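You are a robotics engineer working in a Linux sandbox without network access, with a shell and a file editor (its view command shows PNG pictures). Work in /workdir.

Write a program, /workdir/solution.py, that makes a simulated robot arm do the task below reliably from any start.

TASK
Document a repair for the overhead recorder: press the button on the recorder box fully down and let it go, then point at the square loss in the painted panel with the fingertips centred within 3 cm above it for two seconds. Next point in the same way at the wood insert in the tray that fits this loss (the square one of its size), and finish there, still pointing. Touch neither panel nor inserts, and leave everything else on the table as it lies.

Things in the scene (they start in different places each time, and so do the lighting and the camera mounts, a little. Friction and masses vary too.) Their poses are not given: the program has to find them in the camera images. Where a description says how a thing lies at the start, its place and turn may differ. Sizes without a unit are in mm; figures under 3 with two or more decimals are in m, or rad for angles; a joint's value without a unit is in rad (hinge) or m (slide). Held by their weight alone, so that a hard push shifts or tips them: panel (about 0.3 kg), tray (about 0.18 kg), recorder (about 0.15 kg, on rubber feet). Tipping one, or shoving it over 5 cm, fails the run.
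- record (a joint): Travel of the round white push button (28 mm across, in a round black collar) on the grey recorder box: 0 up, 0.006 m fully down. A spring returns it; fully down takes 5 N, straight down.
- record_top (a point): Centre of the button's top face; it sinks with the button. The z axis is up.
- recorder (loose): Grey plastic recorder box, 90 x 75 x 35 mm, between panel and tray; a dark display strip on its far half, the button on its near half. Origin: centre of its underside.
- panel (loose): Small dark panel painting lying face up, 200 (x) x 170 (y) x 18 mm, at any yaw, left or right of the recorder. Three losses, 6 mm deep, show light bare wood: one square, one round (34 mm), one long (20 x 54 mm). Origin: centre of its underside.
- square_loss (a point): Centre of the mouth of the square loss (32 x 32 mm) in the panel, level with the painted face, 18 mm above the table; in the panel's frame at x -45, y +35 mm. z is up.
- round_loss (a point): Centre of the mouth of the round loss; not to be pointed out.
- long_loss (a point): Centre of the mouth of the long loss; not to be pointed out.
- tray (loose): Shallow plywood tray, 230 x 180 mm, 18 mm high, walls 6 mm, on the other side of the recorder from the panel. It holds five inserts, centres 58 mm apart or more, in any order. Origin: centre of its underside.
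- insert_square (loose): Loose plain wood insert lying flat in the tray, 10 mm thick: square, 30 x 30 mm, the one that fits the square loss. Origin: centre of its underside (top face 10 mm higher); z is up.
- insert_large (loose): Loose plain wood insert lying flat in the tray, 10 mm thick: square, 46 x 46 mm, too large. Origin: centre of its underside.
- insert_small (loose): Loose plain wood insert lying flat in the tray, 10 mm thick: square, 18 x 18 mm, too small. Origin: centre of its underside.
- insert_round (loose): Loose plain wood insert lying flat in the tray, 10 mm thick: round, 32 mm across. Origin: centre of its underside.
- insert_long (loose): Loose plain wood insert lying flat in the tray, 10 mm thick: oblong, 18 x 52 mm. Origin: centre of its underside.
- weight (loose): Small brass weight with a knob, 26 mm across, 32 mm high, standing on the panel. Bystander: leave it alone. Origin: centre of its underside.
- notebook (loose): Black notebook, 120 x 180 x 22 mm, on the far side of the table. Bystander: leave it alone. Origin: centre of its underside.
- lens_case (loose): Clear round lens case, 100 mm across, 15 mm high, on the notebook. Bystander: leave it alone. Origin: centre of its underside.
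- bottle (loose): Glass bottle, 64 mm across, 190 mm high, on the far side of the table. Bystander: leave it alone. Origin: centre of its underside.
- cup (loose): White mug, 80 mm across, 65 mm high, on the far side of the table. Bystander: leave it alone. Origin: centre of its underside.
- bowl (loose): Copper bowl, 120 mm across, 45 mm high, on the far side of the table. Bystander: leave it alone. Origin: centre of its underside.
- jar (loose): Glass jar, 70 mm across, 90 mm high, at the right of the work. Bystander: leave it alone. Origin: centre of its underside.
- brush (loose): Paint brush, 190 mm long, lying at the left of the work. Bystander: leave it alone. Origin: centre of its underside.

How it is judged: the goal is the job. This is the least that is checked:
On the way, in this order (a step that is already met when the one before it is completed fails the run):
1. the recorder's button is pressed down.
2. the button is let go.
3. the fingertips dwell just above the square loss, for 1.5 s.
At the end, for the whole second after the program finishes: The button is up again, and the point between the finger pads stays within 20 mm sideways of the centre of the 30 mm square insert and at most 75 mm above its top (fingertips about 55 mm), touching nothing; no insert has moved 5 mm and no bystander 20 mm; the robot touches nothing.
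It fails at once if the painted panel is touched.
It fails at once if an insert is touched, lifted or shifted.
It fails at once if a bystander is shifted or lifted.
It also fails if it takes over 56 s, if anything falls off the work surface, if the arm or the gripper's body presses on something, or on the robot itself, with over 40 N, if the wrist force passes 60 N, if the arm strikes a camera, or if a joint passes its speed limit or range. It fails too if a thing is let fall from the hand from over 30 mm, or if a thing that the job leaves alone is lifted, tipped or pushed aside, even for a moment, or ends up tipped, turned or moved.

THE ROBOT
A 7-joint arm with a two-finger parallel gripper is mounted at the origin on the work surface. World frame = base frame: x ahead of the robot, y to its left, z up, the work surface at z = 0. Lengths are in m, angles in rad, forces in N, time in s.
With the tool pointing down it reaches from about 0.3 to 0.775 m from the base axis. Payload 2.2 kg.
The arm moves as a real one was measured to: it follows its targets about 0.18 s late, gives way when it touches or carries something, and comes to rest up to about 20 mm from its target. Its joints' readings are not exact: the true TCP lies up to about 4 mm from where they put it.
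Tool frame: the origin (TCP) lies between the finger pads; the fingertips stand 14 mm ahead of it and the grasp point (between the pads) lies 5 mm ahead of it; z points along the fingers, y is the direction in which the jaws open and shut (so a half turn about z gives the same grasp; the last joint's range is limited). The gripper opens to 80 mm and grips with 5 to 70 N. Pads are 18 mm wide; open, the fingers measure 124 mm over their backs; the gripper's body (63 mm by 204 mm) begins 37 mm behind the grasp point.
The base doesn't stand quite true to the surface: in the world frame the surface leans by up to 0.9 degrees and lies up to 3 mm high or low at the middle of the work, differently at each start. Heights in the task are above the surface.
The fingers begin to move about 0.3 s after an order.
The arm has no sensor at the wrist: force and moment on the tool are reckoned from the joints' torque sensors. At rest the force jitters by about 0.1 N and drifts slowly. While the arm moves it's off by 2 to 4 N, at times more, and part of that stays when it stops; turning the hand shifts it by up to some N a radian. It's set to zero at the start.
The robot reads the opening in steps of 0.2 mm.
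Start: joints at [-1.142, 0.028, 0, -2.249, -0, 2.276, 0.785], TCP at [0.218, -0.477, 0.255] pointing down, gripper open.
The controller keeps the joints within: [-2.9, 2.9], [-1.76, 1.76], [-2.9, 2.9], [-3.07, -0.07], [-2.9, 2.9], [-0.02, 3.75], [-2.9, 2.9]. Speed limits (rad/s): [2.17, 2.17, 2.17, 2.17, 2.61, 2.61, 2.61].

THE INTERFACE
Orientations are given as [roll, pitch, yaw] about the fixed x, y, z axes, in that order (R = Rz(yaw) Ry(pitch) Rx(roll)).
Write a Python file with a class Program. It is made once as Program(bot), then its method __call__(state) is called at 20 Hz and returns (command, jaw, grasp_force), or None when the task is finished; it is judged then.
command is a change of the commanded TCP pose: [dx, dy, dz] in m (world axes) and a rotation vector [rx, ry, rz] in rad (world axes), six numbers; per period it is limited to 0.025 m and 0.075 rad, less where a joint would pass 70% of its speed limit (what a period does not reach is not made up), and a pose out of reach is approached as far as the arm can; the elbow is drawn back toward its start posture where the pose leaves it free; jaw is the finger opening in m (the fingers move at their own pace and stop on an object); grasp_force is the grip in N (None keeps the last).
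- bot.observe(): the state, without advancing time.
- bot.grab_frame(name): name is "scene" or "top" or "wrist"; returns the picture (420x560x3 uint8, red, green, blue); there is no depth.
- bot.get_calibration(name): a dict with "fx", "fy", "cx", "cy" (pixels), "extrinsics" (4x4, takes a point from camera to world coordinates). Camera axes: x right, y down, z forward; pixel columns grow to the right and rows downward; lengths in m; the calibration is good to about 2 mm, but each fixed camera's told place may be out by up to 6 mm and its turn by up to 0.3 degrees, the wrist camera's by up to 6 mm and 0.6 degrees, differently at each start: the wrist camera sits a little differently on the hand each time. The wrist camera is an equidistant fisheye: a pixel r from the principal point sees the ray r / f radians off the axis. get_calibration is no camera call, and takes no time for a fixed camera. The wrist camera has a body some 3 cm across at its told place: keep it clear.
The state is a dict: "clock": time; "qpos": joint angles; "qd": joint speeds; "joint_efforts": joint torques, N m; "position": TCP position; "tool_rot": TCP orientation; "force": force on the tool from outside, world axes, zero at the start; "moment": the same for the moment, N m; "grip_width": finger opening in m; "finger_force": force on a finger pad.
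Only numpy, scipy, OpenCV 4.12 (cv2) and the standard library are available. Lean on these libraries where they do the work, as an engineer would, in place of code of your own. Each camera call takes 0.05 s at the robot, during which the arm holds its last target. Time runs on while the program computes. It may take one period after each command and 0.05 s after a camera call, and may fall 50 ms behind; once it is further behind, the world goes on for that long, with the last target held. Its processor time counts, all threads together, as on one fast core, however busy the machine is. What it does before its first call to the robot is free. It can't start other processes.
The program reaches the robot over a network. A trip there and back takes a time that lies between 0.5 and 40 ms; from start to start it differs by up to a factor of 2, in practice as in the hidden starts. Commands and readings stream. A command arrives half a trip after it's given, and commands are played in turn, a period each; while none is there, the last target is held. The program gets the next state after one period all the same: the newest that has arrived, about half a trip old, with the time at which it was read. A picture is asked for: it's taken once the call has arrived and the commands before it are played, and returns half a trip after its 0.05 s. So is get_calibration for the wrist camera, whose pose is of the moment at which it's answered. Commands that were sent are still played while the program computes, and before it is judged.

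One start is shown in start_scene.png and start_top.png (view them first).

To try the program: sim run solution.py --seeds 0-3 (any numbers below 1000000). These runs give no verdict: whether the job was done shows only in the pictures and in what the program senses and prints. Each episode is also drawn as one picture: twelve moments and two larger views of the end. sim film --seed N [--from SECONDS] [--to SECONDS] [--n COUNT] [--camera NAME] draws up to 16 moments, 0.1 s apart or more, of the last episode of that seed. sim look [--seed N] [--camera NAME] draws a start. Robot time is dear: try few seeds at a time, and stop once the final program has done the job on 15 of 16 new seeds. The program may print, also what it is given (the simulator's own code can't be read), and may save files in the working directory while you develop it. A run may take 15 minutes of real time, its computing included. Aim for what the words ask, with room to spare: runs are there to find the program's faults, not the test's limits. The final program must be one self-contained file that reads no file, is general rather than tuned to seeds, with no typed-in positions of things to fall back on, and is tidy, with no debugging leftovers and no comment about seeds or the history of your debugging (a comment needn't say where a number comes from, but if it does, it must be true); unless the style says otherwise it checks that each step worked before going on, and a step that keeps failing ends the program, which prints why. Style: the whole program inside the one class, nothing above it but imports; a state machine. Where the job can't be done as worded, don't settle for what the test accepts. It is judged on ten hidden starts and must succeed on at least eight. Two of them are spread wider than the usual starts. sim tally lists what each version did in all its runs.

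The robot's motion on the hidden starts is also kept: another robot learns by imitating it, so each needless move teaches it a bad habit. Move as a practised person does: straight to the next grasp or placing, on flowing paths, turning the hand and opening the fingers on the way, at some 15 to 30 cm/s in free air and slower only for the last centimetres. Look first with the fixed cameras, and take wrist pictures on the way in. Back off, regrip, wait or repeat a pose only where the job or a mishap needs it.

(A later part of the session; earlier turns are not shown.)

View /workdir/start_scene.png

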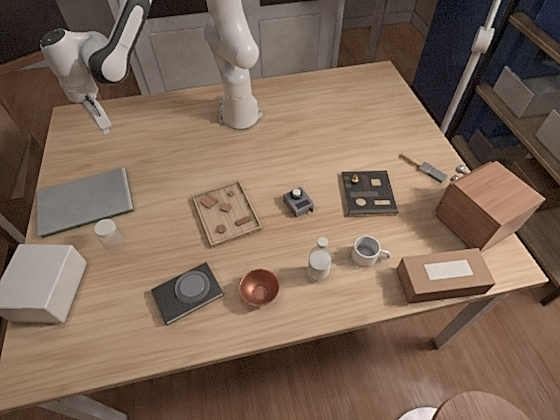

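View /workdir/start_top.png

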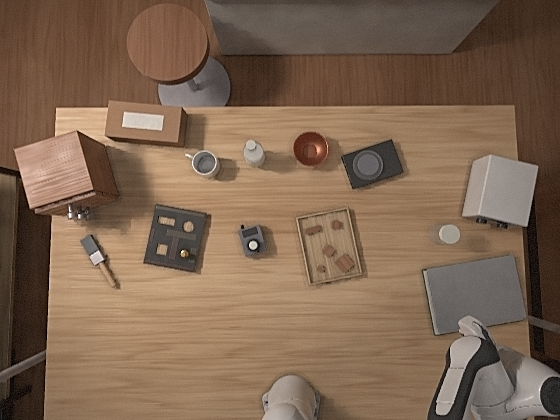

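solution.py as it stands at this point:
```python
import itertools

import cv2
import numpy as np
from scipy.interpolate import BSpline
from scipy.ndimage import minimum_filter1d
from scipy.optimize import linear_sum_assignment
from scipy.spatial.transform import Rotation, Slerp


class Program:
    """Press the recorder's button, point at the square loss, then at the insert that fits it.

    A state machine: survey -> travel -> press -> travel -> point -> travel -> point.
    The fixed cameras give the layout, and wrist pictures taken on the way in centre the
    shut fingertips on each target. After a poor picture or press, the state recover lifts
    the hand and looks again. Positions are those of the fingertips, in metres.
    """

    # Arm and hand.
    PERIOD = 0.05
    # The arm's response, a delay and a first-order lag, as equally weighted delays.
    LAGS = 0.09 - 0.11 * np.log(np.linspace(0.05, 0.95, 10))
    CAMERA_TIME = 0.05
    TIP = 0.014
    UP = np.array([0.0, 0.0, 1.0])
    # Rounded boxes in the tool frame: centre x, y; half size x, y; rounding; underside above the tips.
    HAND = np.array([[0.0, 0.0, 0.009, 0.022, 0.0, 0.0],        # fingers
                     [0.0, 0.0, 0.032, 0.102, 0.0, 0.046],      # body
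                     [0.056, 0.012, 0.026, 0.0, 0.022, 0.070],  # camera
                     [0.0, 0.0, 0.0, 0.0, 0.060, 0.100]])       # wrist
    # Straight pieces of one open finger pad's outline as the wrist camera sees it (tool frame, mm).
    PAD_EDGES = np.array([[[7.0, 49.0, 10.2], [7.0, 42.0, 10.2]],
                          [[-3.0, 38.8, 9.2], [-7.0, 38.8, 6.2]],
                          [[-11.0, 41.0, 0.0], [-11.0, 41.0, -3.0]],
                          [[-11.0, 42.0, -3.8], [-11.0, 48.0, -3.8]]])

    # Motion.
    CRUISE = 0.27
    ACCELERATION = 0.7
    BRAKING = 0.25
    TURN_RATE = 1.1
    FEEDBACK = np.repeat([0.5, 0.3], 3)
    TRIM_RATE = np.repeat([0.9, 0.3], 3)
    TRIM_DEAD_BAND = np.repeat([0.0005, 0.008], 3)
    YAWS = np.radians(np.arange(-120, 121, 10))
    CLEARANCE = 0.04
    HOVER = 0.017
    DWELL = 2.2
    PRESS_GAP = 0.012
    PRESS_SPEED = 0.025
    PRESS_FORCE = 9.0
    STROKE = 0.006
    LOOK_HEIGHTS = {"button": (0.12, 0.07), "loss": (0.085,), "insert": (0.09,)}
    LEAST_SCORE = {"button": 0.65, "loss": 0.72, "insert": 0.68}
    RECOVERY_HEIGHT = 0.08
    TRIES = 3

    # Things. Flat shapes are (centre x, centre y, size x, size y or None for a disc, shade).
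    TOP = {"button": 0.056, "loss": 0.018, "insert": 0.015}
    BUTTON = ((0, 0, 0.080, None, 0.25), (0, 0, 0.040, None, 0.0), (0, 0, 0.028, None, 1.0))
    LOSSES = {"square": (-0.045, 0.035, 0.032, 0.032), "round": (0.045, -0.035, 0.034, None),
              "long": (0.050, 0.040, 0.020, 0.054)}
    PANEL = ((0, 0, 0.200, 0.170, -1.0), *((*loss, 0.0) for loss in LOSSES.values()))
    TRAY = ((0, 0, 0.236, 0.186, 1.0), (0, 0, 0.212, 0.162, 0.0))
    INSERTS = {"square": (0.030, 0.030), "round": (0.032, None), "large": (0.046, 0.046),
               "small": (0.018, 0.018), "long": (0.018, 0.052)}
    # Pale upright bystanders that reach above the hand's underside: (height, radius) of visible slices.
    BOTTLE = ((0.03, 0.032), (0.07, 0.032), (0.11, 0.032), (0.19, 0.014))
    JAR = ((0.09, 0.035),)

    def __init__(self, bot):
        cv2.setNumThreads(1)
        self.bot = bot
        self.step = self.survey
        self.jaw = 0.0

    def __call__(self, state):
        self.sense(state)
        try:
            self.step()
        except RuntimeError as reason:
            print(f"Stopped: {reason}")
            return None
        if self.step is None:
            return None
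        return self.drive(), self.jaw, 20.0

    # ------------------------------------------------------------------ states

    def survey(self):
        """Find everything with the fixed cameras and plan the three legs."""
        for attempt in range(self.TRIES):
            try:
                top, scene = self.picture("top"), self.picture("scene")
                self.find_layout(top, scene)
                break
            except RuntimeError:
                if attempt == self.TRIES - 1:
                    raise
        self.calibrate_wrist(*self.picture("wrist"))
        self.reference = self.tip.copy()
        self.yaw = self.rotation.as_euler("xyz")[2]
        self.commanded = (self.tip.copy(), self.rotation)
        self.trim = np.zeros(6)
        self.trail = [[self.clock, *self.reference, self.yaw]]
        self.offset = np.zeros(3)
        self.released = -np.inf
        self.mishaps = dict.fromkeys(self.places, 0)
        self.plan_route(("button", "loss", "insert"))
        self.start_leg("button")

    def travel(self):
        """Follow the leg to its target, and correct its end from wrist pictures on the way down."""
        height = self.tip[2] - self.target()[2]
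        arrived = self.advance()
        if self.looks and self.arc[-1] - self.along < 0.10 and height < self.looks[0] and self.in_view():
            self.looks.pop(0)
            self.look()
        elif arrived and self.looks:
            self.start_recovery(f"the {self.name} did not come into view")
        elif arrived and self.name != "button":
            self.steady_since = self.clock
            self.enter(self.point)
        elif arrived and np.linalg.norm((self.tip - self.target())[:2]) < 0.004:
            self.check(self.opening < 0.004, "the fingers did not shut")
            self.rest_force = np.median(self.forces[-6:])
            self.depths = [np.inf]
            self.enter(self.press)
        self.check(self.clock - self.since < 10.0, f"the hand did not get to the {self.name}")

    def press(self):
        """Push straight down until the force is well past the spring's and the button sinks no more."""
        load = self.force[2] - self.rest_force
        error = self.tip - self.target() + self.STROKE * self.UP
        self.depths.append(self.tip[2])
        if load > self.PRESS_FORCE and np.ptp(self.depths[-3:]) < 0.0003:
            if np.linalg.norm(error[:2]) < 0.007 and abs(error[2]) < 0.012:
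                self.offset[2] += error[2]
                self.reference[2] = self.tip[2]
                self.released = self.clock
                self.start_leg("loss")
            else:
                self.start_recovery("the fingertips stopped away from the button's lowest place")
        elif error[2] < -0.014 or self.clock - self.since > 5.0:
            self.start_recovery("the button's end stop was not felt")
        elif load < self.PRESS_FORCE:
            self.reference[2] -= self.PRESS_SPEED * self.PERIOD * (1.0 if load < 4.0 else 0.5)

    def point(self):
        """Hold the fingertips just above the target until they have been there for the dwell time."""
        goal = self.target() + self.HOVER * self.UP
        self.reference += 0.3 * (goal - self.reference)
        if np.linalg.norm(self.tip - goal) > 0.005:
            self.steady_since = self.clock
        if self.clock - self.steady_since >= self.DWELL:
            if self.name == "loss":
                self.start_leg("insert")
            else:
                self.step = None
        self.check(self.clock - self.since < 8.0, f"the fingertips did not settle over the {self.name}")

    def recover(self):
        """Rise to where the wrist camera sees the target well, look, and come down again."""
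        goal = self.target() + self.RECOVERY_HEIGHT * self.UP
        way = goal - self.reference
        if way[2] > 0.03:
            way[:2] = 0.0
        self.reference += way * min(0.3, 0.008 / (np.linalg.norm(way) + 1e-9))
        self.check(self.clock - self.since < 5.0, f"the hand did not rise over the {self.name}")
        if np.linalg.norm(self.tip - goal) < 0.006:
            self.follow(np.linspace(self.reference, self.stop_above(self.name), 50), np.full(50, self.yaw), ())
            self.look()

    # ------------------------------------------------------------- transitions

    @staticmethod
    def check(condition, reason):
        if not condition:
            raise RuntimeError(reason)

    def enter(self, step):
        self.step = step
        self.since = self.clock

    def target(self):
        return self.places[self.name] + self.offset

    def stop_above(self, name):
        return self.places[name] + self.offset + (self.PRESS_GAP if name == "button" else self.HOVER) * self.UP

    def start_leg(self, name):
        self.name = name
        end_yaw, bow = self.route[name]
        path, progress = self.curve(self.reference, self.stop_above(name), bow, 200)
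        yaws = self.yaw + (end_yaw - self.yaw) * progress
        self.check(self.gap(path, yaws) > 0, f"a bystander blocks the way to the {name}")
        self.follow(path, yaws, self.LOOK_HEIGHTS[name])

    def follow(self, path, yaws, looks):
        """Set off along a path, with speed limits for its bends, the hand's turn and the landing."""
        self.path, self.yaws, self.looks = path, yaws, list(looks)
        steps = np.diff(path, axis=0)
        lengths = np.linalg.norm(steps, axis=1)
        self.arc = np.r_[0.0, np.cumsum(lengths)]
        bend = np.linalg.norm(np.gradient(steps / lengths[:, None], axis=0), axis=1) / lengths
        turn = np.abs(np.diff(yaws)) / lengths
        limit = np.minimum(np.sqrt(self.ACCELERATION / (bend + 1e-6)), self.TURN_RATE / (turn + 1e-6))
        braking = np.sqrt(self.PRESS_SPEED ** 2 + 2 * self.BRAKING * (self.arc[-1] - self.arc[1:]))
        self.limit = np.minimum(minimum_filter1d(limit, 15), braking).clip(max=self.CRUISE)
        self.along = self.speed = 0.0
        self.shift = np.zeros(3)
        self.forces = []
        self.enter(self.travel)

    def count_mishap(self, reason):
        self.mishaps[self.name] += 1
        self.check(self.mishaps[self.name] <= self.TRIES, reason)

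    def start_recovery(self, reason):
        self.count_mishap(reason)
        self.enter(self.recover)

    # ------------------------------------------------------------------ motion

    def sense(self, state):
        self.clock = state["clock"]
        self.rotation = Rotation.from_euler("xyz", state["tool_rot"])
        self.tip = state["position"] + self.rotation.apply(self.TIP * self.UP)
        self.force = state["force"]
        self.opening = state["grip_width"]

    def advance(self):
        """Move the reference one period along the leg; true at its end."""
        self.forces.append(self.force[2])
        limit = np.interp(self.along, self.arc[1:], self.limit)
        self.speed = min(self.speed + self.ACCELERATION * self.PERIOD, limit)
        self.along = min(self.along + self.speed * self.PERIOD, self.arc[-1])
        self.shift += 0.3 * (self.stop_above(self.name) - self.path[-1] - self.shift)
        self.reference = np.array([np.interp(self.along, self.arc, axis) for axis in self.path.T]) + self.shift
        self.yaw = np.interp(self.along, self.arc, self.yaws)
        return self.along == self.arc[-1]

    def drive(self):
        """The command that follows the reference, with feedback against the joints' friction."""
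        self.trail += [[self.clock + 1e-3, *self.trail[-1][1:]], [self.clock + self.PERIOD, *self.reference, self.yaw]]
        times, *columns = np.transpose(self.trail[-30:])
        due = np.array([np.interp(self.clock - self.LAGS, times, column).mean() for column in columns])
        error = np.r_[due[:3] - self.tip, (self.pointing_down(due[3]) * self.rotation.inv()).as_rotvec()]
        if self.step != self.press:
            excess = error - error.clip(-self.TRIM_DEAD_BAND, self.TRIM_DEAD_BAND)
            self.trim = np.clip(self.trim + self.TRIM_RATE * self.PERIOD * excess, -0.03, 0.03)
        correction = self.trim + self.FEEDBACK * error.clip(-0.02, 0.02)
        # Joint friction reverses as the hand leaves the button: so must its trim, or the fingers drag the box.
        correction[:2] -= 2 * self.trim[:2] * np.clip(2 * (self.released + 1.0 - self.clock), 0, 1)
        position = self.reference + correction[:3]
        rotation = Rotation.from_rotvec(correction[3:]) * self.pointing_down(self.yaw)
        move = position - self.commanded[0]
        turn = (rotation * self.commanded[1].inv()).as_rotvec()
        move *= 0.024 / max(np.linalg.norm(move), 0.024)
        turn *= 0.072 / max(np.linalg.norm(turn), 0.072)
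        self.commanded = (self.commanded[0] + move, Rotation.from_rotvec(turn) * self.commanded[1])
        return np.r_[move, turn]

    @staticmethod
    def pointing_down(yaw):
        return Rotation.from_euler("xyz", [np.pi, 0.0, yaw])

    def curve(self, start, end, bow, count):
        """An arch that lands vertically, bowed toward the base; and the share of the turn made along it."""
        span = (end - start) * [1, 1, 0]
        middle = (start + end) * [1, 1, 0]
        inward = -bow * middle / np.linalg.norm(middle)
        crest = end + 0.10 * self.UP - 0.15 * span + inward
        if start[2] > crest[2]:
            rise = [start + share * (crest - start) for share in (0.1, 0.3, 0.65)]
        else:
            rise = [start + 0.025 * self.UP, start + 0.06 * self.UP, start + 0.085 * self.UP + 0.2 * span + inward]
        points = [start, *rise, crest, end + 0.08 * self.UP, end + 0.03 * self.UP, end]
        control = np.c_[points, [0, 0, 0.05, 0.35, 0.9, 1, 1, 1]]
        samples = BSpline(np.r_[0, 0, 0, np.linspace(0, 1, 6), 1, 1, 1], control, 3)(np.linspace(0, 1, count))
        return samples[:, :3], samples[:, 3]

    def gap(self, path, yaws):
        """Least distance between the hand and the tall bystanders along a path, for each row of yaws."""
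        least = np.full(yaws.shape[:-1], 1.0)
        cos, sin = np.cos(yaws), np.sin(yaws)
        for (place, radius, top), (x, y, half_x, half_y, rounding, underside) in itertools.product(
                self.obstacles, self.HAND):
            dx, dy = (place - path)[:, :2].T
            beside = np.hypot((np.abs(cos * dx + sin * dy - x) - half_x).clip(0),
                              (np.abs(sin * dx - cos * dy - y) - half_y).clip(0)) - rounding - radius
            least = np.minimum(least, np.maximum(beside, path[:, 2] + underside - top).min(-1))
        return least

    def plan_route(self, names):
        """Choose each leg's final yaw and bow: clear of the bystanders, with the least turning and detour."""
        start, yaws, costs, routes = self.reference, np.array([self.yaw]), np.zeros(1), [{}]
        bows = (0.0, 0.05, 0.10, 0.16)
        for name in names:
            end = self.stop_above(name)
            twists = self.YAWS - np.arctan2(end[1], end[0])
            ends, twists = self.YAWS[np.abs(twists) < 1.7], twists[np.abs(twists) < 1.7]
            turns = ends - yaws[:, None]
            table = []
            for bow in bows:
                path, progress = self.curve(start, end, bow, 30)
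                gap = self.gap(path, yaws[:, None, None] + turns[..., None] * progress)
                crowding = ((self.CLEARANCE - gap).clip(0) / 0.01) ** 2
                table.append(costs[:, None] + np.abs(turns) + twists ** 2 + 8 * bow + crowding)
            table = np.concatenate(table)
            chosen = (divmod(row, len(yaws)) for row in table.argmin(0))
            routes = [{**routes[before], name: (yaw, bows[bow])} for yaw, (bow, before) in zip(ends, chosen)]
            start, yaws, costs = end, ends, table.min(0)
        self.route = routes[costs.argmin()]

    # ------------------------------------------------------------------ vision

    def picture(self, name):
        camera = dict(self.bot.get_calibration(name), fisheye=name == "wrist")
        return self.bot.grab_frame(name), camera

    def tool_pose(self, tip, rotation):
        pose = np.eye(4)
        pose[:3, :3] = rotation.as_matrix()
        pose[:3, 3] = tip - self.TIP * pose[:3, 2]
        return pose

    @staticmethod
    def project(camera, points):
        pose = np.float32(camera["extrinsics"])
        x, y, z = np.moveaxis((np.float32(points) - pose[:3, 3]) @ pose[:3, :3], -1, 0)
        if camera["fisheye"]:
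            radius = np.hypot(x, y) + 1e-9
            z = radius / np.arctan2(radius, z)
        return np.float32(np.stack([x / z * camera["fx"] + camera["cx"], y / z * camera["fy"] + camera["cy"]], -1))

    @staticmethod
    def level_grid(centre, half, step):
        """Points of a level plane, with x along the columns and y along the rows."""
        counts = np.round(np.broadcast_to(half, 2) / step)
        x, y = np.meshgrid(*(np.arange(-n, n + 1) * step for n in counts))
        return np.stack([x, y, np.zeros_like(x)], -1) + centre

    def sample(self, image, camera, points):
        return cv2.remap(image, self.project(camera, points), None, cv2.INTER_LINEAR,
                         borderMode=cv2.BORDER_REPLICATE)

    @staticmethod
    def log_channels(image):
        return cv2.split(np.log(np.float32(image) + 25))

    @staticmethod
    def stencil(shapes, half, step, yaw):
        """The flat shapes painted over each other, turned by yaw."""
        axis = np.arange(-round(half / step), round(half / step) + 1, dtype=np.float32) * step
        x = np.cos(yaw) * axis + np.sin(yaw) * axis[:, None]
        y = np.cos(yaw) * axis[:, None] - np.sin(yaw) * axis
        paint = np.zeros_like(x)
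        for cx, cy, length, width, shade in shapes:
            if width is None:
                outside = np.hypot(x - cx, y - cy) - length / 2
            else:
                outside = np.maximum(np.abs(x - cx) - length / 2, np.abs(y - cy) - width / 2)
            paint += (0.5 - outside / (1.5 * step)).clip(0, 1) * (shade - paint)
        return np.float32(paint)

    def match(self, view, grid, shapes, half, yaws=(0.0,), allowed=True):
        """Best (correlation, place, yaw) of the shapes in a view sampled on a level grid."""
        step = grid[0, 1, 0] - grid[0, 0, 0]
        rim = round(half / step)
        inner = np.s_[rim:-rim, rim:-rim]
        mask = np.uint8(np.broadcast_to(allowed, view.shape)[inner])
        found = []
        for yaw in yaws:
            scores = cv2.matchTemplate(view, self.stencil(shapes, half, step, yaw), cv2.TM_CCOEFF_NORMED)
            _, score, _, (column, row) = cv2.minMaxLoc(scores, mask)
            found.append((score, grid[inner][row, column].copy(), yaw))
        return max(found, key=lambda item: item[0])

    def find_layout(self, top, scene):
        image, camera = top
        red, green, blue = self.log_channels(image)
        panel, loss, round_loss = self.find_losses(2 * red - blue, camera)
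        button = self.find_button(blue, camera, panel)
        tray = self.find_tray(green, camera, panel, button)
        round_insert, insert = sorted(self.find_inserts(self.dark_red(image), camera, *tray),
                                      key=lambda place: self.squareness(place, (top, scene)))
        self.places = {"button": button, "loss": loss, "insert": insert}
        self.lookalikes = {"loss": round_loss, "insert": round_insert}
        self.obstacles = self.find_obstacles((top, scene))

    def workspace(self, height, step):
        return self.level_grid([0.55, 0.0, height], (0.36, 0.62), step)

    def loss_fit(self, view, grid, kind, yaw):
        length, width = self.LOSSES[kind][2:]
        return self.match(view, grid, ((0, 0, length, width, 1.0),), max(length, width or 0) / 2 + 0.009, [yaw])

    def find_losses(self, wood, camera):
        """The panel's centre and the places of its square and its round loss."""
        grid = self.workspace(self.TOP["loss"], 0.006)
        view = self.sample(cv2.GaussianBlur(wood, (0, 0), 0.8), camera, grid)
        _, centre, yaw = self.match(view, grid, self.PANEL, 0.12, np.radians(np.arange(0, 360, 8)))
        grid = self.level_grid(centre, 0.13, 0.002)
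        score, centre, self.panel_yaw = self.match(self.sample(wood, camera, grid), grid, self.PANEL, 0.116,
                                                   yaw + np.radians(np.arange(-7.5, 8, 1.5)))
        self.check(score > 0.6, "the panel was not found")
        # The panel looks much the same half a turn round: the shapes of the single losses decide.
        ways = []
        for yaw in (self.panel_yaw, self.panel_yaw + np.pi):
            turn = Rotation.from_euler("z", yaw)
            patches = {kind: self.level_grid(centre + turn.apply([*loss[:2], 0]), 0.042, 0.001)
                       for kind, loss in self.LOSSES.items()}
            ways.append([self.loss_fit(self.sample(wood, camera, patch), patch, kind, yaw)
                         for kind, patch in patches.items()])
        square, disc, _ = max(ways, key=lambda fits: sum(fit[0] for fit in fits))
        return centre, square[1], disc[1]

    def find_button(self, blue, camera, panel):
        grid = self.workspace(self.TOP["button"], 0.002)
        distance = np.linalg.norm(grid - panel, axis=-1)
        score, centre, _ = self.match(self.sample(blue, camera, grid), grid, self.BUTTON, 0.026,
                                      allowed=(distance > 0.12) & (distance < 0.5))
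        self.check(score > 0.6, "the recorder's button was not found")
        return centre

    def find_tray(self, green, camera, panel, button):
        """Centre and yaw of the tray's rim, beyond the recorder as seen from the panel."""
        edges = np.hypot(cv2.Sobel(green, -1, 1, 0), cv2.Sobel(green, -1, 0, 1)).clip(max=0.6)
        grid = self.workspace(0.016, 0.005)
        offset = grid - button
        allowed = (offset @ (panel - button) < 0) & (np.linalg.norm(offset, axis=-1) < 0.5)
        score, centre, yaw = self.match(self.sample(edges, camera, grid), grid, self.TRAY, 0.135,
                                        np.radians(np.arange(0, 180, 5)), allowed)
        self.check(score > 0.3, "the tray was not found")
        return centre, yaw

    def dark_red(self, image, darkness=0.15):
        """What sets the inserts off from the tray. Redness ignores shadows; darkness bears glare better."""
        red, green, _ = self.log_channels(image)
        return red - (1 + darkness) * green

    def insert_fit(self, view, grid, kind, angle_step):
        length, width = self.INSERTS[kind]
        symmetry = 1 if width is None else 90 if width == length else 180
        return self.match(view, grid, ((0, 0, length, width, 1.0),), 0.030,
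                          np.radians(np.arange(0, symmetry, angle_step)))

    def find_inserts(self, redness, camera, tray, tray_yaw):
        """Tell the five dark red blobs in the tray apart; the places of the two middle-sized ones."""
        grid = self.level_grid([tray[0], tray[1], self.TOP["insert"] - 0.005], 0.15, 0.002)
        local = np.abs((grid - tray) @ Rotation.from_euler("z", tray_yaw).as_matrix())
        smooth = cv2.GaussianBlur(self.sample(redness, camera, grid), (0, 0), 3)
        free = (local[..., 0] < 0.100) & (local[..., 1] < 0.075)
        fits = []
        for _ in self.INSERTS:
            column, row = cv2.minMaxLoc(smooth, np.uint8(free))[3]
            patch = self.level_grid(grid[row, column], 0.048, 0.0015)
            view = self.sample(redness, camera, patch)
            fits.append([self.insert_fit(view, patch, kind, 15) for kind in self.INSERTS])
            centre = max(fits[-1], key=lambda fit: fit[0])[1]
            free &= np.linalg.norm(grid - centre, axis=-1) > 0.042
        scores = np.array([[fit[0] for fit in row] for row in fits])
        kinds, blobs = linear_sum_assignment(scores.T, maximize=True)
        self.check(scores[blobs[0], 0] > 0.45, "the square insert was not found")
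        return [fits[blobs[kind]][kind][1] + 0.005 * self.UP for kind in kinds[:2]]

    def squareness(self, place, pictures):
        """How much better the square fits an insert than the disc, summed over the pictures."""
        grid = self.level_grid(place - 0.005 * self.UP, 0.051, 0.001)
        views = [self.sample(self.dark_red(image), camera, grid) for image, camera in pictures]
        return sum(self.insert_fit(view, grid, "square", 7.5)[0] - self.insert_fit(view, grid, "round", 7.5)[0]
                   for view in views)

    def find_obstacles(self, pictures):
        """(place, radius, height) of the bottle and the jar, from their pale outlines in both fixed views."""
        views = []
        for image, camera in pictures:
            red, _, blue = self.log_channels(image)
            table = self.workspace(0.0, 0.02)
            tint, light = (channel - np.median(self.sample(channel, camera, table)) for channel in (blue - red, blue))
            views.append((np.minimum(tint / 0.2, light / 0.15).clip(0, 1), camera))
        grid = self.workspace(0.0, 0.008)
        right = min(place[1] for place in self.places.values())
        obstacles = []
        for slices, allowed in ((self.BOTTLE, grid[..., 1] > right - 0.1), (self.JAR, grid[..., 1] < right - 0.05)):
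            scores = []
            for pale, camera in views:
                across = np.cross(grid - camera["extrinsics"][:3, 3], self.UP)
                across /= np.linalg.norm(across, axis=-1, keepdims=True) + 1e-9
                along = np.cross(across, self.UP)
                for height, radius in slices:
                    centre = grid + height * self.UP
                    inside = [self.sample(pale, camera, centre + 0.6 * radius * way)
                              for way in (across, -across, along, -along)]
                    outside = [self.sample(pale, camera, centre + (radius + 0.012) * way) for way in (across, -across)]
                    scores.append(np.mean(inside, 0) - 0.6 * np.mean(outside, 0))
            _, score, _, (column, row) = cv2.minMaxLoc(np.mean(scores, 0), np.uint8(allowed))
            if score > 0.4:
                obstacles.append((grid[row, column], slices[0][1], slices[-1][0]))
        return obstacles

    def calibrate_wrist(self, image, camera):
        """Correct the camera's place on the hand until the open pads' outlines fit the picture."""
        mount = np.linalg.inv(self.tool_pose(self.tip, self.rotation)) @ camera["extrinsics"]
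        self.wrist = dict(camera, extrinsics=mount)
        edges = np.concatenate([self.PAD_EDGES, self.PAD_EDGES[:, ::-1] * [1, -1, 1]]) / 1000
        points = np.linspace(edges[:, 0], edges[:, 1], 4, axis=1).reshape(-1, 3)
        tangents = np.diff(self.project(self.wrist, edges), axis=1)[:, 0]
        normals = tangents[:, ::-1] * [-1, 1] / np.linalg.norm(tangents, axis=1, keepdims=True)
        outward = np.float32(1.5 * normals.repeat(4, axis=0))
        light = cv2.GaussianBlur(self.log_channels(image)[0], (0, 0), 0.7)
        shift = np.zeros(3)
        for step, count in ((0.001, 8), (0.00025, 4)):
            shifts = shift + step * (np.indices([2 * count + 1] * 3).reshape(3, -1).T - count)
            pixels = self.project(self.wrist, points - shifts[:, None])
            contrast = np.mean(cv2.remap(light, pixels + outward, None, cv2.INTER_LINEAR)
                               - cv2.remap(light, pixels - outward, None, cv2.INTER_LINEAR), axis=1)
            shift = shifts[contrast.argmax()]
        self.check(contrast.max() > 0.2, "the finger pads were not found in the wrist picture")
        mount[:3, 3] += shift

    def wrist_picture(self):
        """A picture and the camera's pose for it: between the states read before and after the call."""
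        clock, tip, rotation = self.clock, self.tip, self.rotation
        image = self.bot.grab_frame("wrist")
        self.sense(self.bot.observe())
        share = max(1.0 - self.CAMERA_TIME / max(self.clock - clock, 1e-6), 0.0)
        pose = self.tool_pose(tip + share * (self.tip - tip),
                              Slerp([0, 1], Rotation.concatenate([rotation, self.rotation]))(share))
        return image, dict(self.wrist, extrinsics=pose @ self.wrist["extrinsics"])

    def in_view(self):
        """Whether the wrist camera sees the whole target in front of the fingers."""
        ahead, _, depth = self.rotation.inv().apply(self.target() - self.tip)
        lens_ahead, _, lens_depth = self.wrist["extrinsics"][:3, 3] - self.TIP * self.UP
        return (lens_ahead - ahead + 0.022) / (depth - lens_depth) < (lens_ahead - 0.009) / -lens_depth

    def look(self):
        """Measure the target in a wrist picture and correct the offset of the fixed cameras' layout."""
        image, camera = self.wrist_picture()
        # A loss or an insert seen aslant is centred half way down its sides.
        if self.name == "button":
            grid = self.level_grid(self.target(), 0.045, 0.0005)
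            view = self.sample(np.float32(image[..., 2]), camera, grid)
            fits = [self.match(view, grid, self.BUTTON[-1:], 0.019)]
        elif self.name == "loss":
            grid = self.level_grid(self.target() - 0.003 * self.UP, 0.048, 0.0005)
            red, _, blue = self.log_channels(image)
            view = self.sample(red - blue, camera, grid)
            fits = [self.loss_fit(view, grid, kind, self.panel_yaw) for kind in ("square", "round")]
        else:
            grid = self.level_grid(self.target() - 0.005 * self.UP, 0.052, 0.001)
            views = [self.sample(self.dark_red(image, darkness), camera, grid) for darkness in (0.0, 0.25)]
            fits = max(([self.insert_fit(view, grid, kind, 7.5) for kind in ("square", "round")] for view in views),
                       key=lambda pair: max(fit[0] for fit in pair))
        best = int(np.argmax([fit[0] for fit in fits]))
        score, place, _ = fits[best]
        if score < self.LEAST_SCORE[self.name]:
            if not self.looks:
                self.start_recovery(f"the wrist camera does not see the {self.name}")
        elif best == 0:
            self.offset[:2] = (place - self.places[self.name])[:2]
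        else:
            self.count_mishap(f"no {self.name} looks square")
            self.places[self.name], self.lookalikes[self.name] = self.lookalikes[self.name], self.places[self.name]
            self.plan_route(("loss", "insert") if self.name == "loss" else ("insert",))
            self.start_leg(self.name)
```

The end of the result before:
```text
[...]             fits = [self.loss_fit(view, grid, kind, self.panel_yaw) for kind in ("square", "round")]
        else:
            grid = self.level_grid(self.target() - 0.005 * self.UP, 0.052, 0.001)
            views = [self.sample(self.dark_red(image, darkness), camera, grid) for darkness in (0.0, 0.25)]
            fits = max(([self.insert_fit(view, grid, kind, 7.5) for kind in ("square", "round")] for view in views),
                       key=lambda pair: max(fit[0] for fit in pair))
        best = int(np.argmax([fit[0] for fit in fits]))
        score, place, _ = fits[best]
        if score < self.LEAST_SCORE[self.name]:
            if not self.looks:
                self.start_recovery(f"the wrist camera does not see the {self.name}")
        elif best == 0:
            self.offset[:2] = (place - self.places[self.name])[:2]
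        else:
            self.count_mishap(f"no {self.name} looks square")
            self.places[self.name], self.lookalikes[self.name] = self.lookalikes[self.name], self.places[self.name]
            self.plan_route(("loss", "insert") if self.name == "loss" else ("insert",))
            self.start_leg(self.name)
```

```bash
cd /workdir; python3 - <<'E'
s=open('solution.py').read()
def rep(a,b):
    global s
    assert s.count(a)==1,a
    s=s.replace(a,b)
rep("        self.jaw = 0.0\n","")
rep("self.drive(), self.jaw, 20.0","self.drive(), self.SHUT, self.GRIP")
rep("    TIP = 0.014\n","    TIP = 0.014\n    SHUT = 0.0\n    GRIP = 20.0\n")
rep("            if score > 0.4:\n                obstacles.append((grid[row, column], slices[0][1], slices[-1][0]))\n","            obstacles.append((grid[row, column], slices[0][1], slices[-1][0]))\n")
rep("            _, score, _, (column, row) = cv2.minMaxLoc(np.mean(scores, 0), np.uint8(allowed))","            column, row = cv2.minMaxLoc(np.mean(scores, 0), np.uint8(allowed))[3]")
rep("        # A loss or an insert seen aslant is centred half way down its sides.\n        if self.name == \"button\":","        if self.name == \"button\":")
rep('''        elif self.name == "loss":
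            grid''','''        elif self.name == "loss":
            # Seen aslant, a loss, like an insert, is centred half way down its sides.
            grid''')
open('solution.py','w').write(s)
E
OMP_NUM_THREADS=1 python3 off.py 28 | cut -c1-40; sim run solution.py --seeds 2000-2007 | tee f1.txt; sim film --seed 2000 --from 3.5 --to 10 --n 8 --camera wrist
```

```text
28 0.21s 0.93 flip 0.46 0.85 0.48 ins [0
29 0.21s 0.89 flip 0.50 0.87 0.48 ins [0
30 0.21s 0.91 flip 0.40 0.87 0.44 ins [0
31 0.21s 0.92 flip 0.39 0.86 0.50 ins [0
[ 0.1875 -2.     -1.3125] [3.2614 1.591 
seed 2000: ran (16.09 s, 0.14 s of it while the program computed)
  peaks (forces smoothed over 0.04 s; joint_speed as a share of its limit): {'wrist_N': 17.84, 'joint_speed': 0.3}
seed 2001: ran (17.37 s, 0.14 s of it while the program computed)
  peaks (forces smoothed over 0.04 s; joint_speed as a share of its limit): {'wrist_N': 14.1, 'joint_speed': 0.36}
seed 2002: ran (16.12 s, 0.14 s of it while the program computed)
  peaks (forces smoothed over 0.04 s; joint_speed as a share of its limit): {'wrist_N': 16.05, 'joint_speed': 0.27}
seed 2003: ran (16.98 s, 0.12 s of it while the program computed)
  peaks (forces smoothed over 0.04 s; joint_speed as a share of its limit): {'wrist_N': 15.63, 'joint_speed': 0.53}
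seed 2004: ran (16.93 s, 0.13 s of it while the program computed)
  peaks (forces smoothed over 0.04 s; joint_speed as a share of its limit): {'wrist_N': 13.52, 'joint_speed': 0.28}
seed 2005: ran (16.22 s, 0.14 s of it while the program computed)
  peaks (forces smoothed over 0.04 s; joint_speed as a share of its limit): {'wrist_N': 15.46, 'joint_speed': 0.23}
seed 2006: ran (17.12 s, 0.16 s of it while the program computed)
  peaks (forces smoothed over 0.04 s; joint_speed as a share of its limit): {'wrist_N': 13.87, 'joint_speed': 0.26}
seed 2007: ran (16.73 s, 0.14 s of it while the program computed)
  peaks (forces smoothed over 0.04 s; joint_speed as a share of its limit): {'wrist_N': 14.71, 'joint_speed': 0.23}
seed 2000 drawn, picture: /workdir/pics/film_40_2000.png
seed 2001 drawn, picture: /workdir/pics/film_40_2001.png
seed 2002 drawn, picture: /workdir/pics/film_40_2002.png
seed 2003 drawn, picture: /workdir/pics/film_40_2003.png
seed 2004 drawn, picture: /workdir/pics/film_40_2004.png
seed 2005 drawn, picture: /workdir/pics/film_40_2005.png
seed 2006 drawn, picture: /workdir/pics/film_40_2006.png
seed 2007 drawn, picture: /workdir/pics/film_40_2007.png
8 run
picture: /workdir/pics/part_0_2000.png
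```

```bash
cd /workdir; sim run solution.py --seeds 2008-2015 | grep -v drawn; for s in $(seq 2000 2015); do a=$(sim film --seed $s --from 4.6 --to 13.8 --n 12 --camera wrist | sed 's/picture: //'); cp $a F_w_$s.png; a=$(sim film --seed $s --from 0 --to 14.5 --n 2 --camera scene | sed 's/picture: //'); cp $a F_s_$s.png; done; python3 -c "
import cv2;print(cv2.imread('F_w_2000.png').shape,cv2.imread('F_s_2000.png').shape)"
```

View /workdir/F_w_2003.png

```text
seed 2008: ran (17.12 s, 0.16 s of it while the program computed)
  peaks (forces smoothed over 0.04 s; joint_speed as a share of its limit): {'wrist_N': 13.26, 'joint_speed': 0.31}
seed 2009: ran (16.73 s, 0.17 s of it while the program computed)
  peaks (forces smoothed over 0.04 s; joint_speed as a share of its limit): {'wrist_N': 14.54, 'joint_speed': 0.26}
seed 2010: ran (16.82 s, 0.16 s of it while the program computed)
  peaks (forces smoothed over 0.04 s; joint_speed as a share of its limit): {'wrist_N': 15.91, 'joint_speed': 0.23}
seed 2011: ran (16.81 s, 0.16 s of it while the program computed)
  peaks (forces smoothed over 0.04 s; joint_speed as a share of its limit): {'wrist_N': 12.08, 'joint_speed': 0.3}
seed 2012: ran (17.13 s, 0.16 s of it while the program computed)
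  peaks (forces smoothed over 0.04 s; joint_speed as a share of its limit): {'wrist_N': 12.32, 'joint_speed': 0.31}
seed 2013: ran (17.24 s, 0.16 s of it while the program computed)
  peaks (forces smoothed over 0.04 s; joint_speed as a share of its limit): {'wrist_N': 14.99, 'joint_speed': 0.31}
seed 2014: ran (16.48 s, 0.14 s of it while the program computed)
  peaks (forces smoothed over 0.04 s; joint_speed as a share of its limit): {'wrist_N': 13.43, 'joint_speed': 0.22}
seed 2015: ran (16.97 s, 0.17 s of it while the program computed)
  peaks (forces smoothed over 0.04 s; joint_speed as a share of its limit): {'wrist_N': 14.56, 'joint_speed': 0.23}
8 run
(675, 1200, 3) (450, 1200, 3)
```

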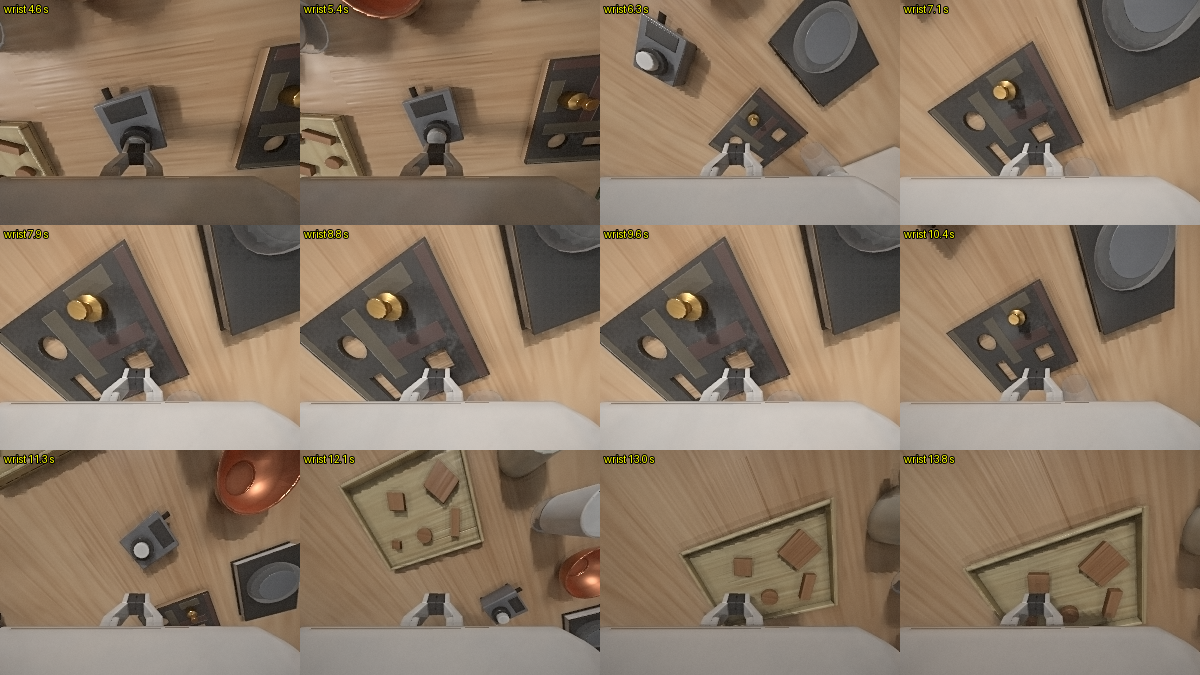

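```bash
cd /workdir; cat > fin.py <<'E'
import cv2,glob,numpy as np
o=[];d=[]
for s in range(2000,2016):
    w=cv2.imread('F_w_%d.png'%s);f=cv2.imread(glob.glob('pics/film_*_%d.png'%s)[0]);T=lambda i:w[i//4*225:i//4*225+225,i%4*300:i%4*300+300]
    a=np.hstack([cv2.resize(x,(300,240),interpolation=cv2.INTER_CUBIC) for x in(T(0)[80:180,75:200],T(5)[60:180,60:210],f[675+130:675+370,130:430])]);cv2.putText(a,str(s),(2,15),0,.6,(0,255,255),2);o.append(a)
    c=cv2.imread('F_s_%d.png'%s).astype('i2');d.append((128+2*(c[:,600:]-c[:,:600])).clip(0,255).astype('u1')[130:380,60:540])
cv2.imwrite('w.png',np.vstack([np.hstack(o[i:i+2]) for i in range(0,16,2)]));cv2.imwrite('o.png',np.vstack([np.hstack(d[i:i+4]) for i in range(0,16,4)]))
E
python3 fin.py; sim tally | tail -20
```

View /workdir/w.png

View /workdir/o.png

```text
version 1, probe.py: 12 runs, on seeds 0-11; peak wrist force 0 N, highest fall 0 mm, largest shift of a thing to be left alone 0 mm
version 2, dbg.py: 1 runs, on seeds 0; peak wrist force 15 N, highest fall 0 mm, largest shift of a thing to be left alone 0 mm
version 3, dbg.py: 2 runs, on seeds 0-1; peak wrist force 15 N, highest fall 0 mm, largest shift of a thing to be left alone 0 mm
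version 4, dbg.py: 4 runs, on seeds 1-4; peak wrist force 16 N, highest fall 0 mm, largest shift of a thing to be left alone 0 mm
version 5, inj.py: 1 runs, on seeds 10; peak wrist force 14 N, highest fall 0 mm, largest shift of a thing to be left alone 0 mm
version 6, dbg.py: 4 runs, on seeds 20-23; peak wrist force 15 N, highest fall 0 mm, largest shift of a thing to be left alone 0 mm
version 7, dbg.py: 3 runs, on seeds 24-26; peak wrist force 14 N, highest fall 0 mm, largest shift of a thing to be left alone 0 mm
version 8, dbg.py: 5 runs, on seeds 101,108,128,156,158; peak wrist force 17 N, highest fall 0 mm, largest shift of a thing to be left alone 0 mm
version 9, solution.py as it stands: 16 runs, on seeds 2000-2015; peak wrist force 18 N, highest fall 0 mm, largest shift of a thing to be left alone 0 mm
```

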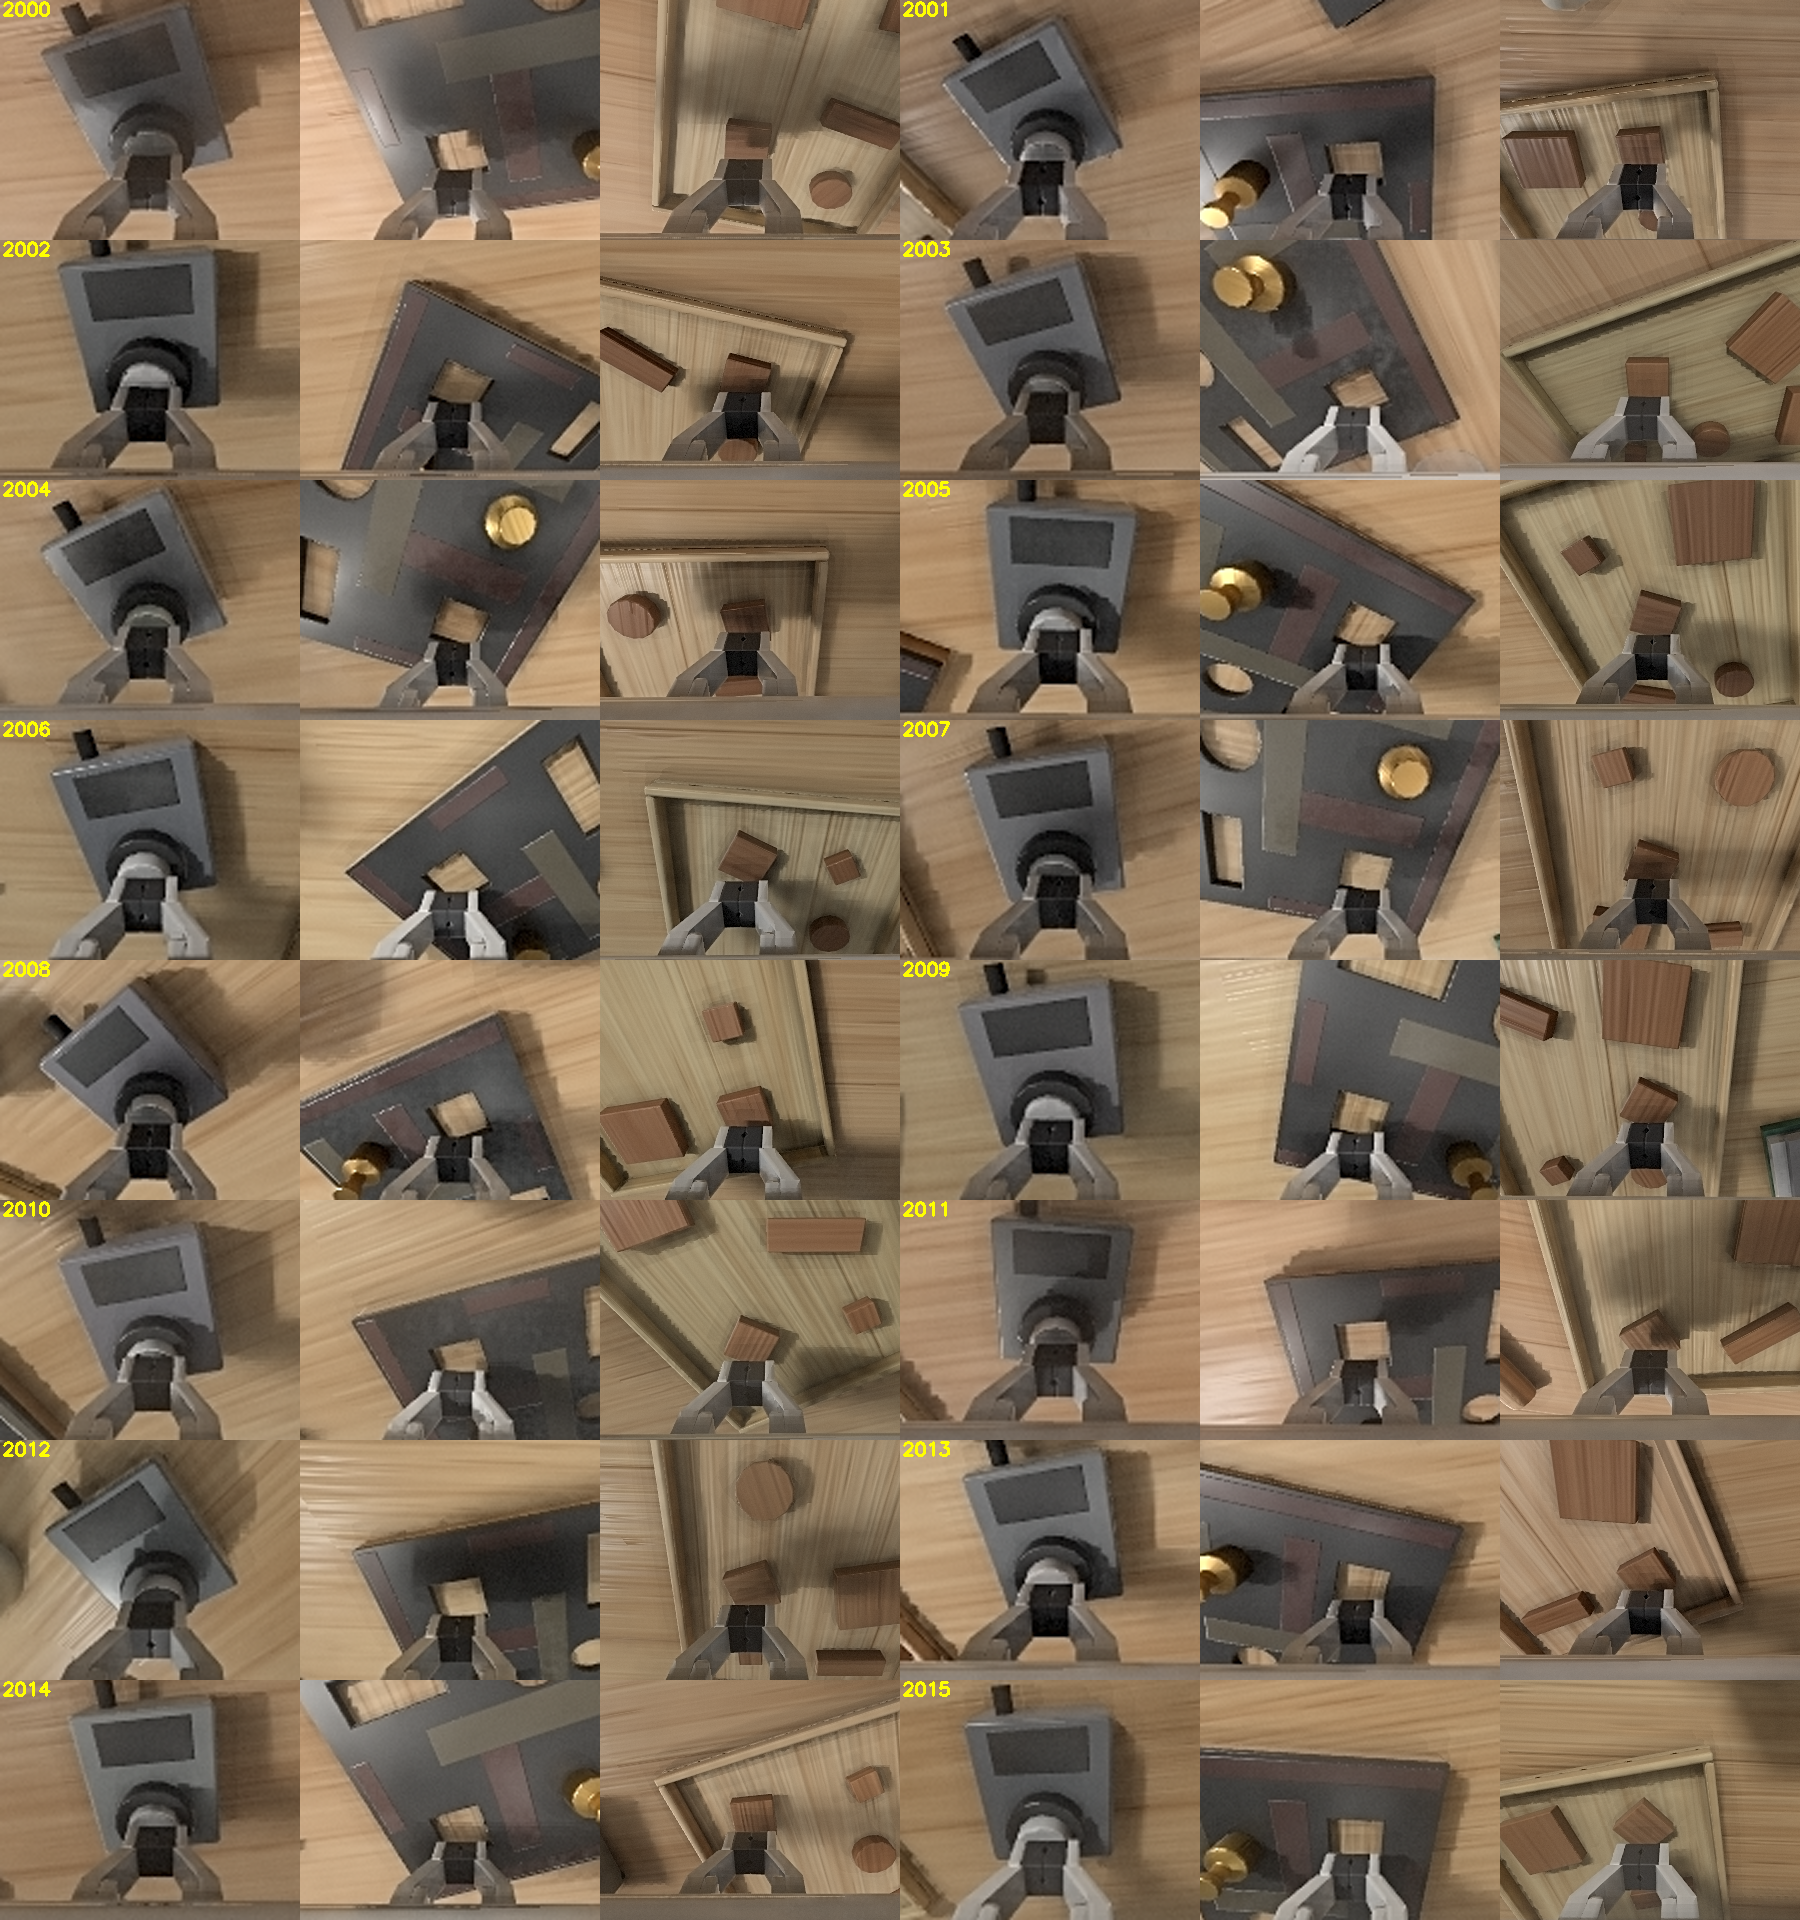

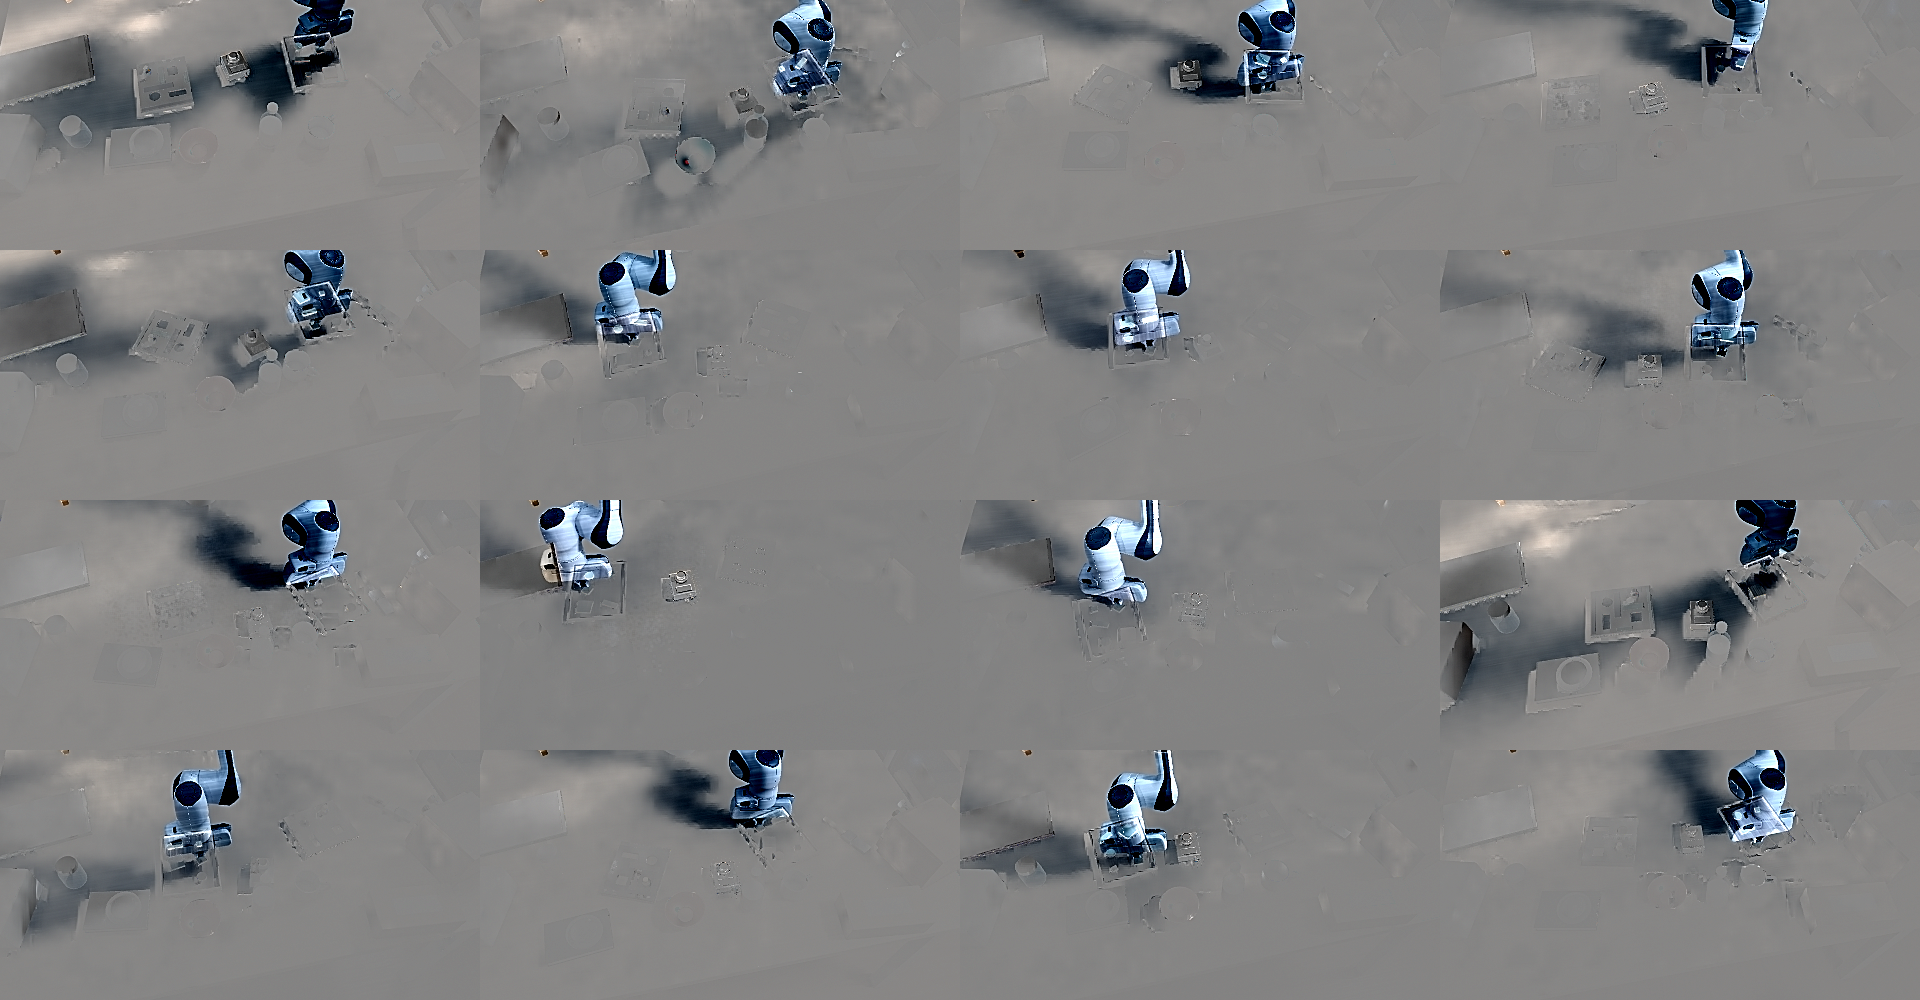

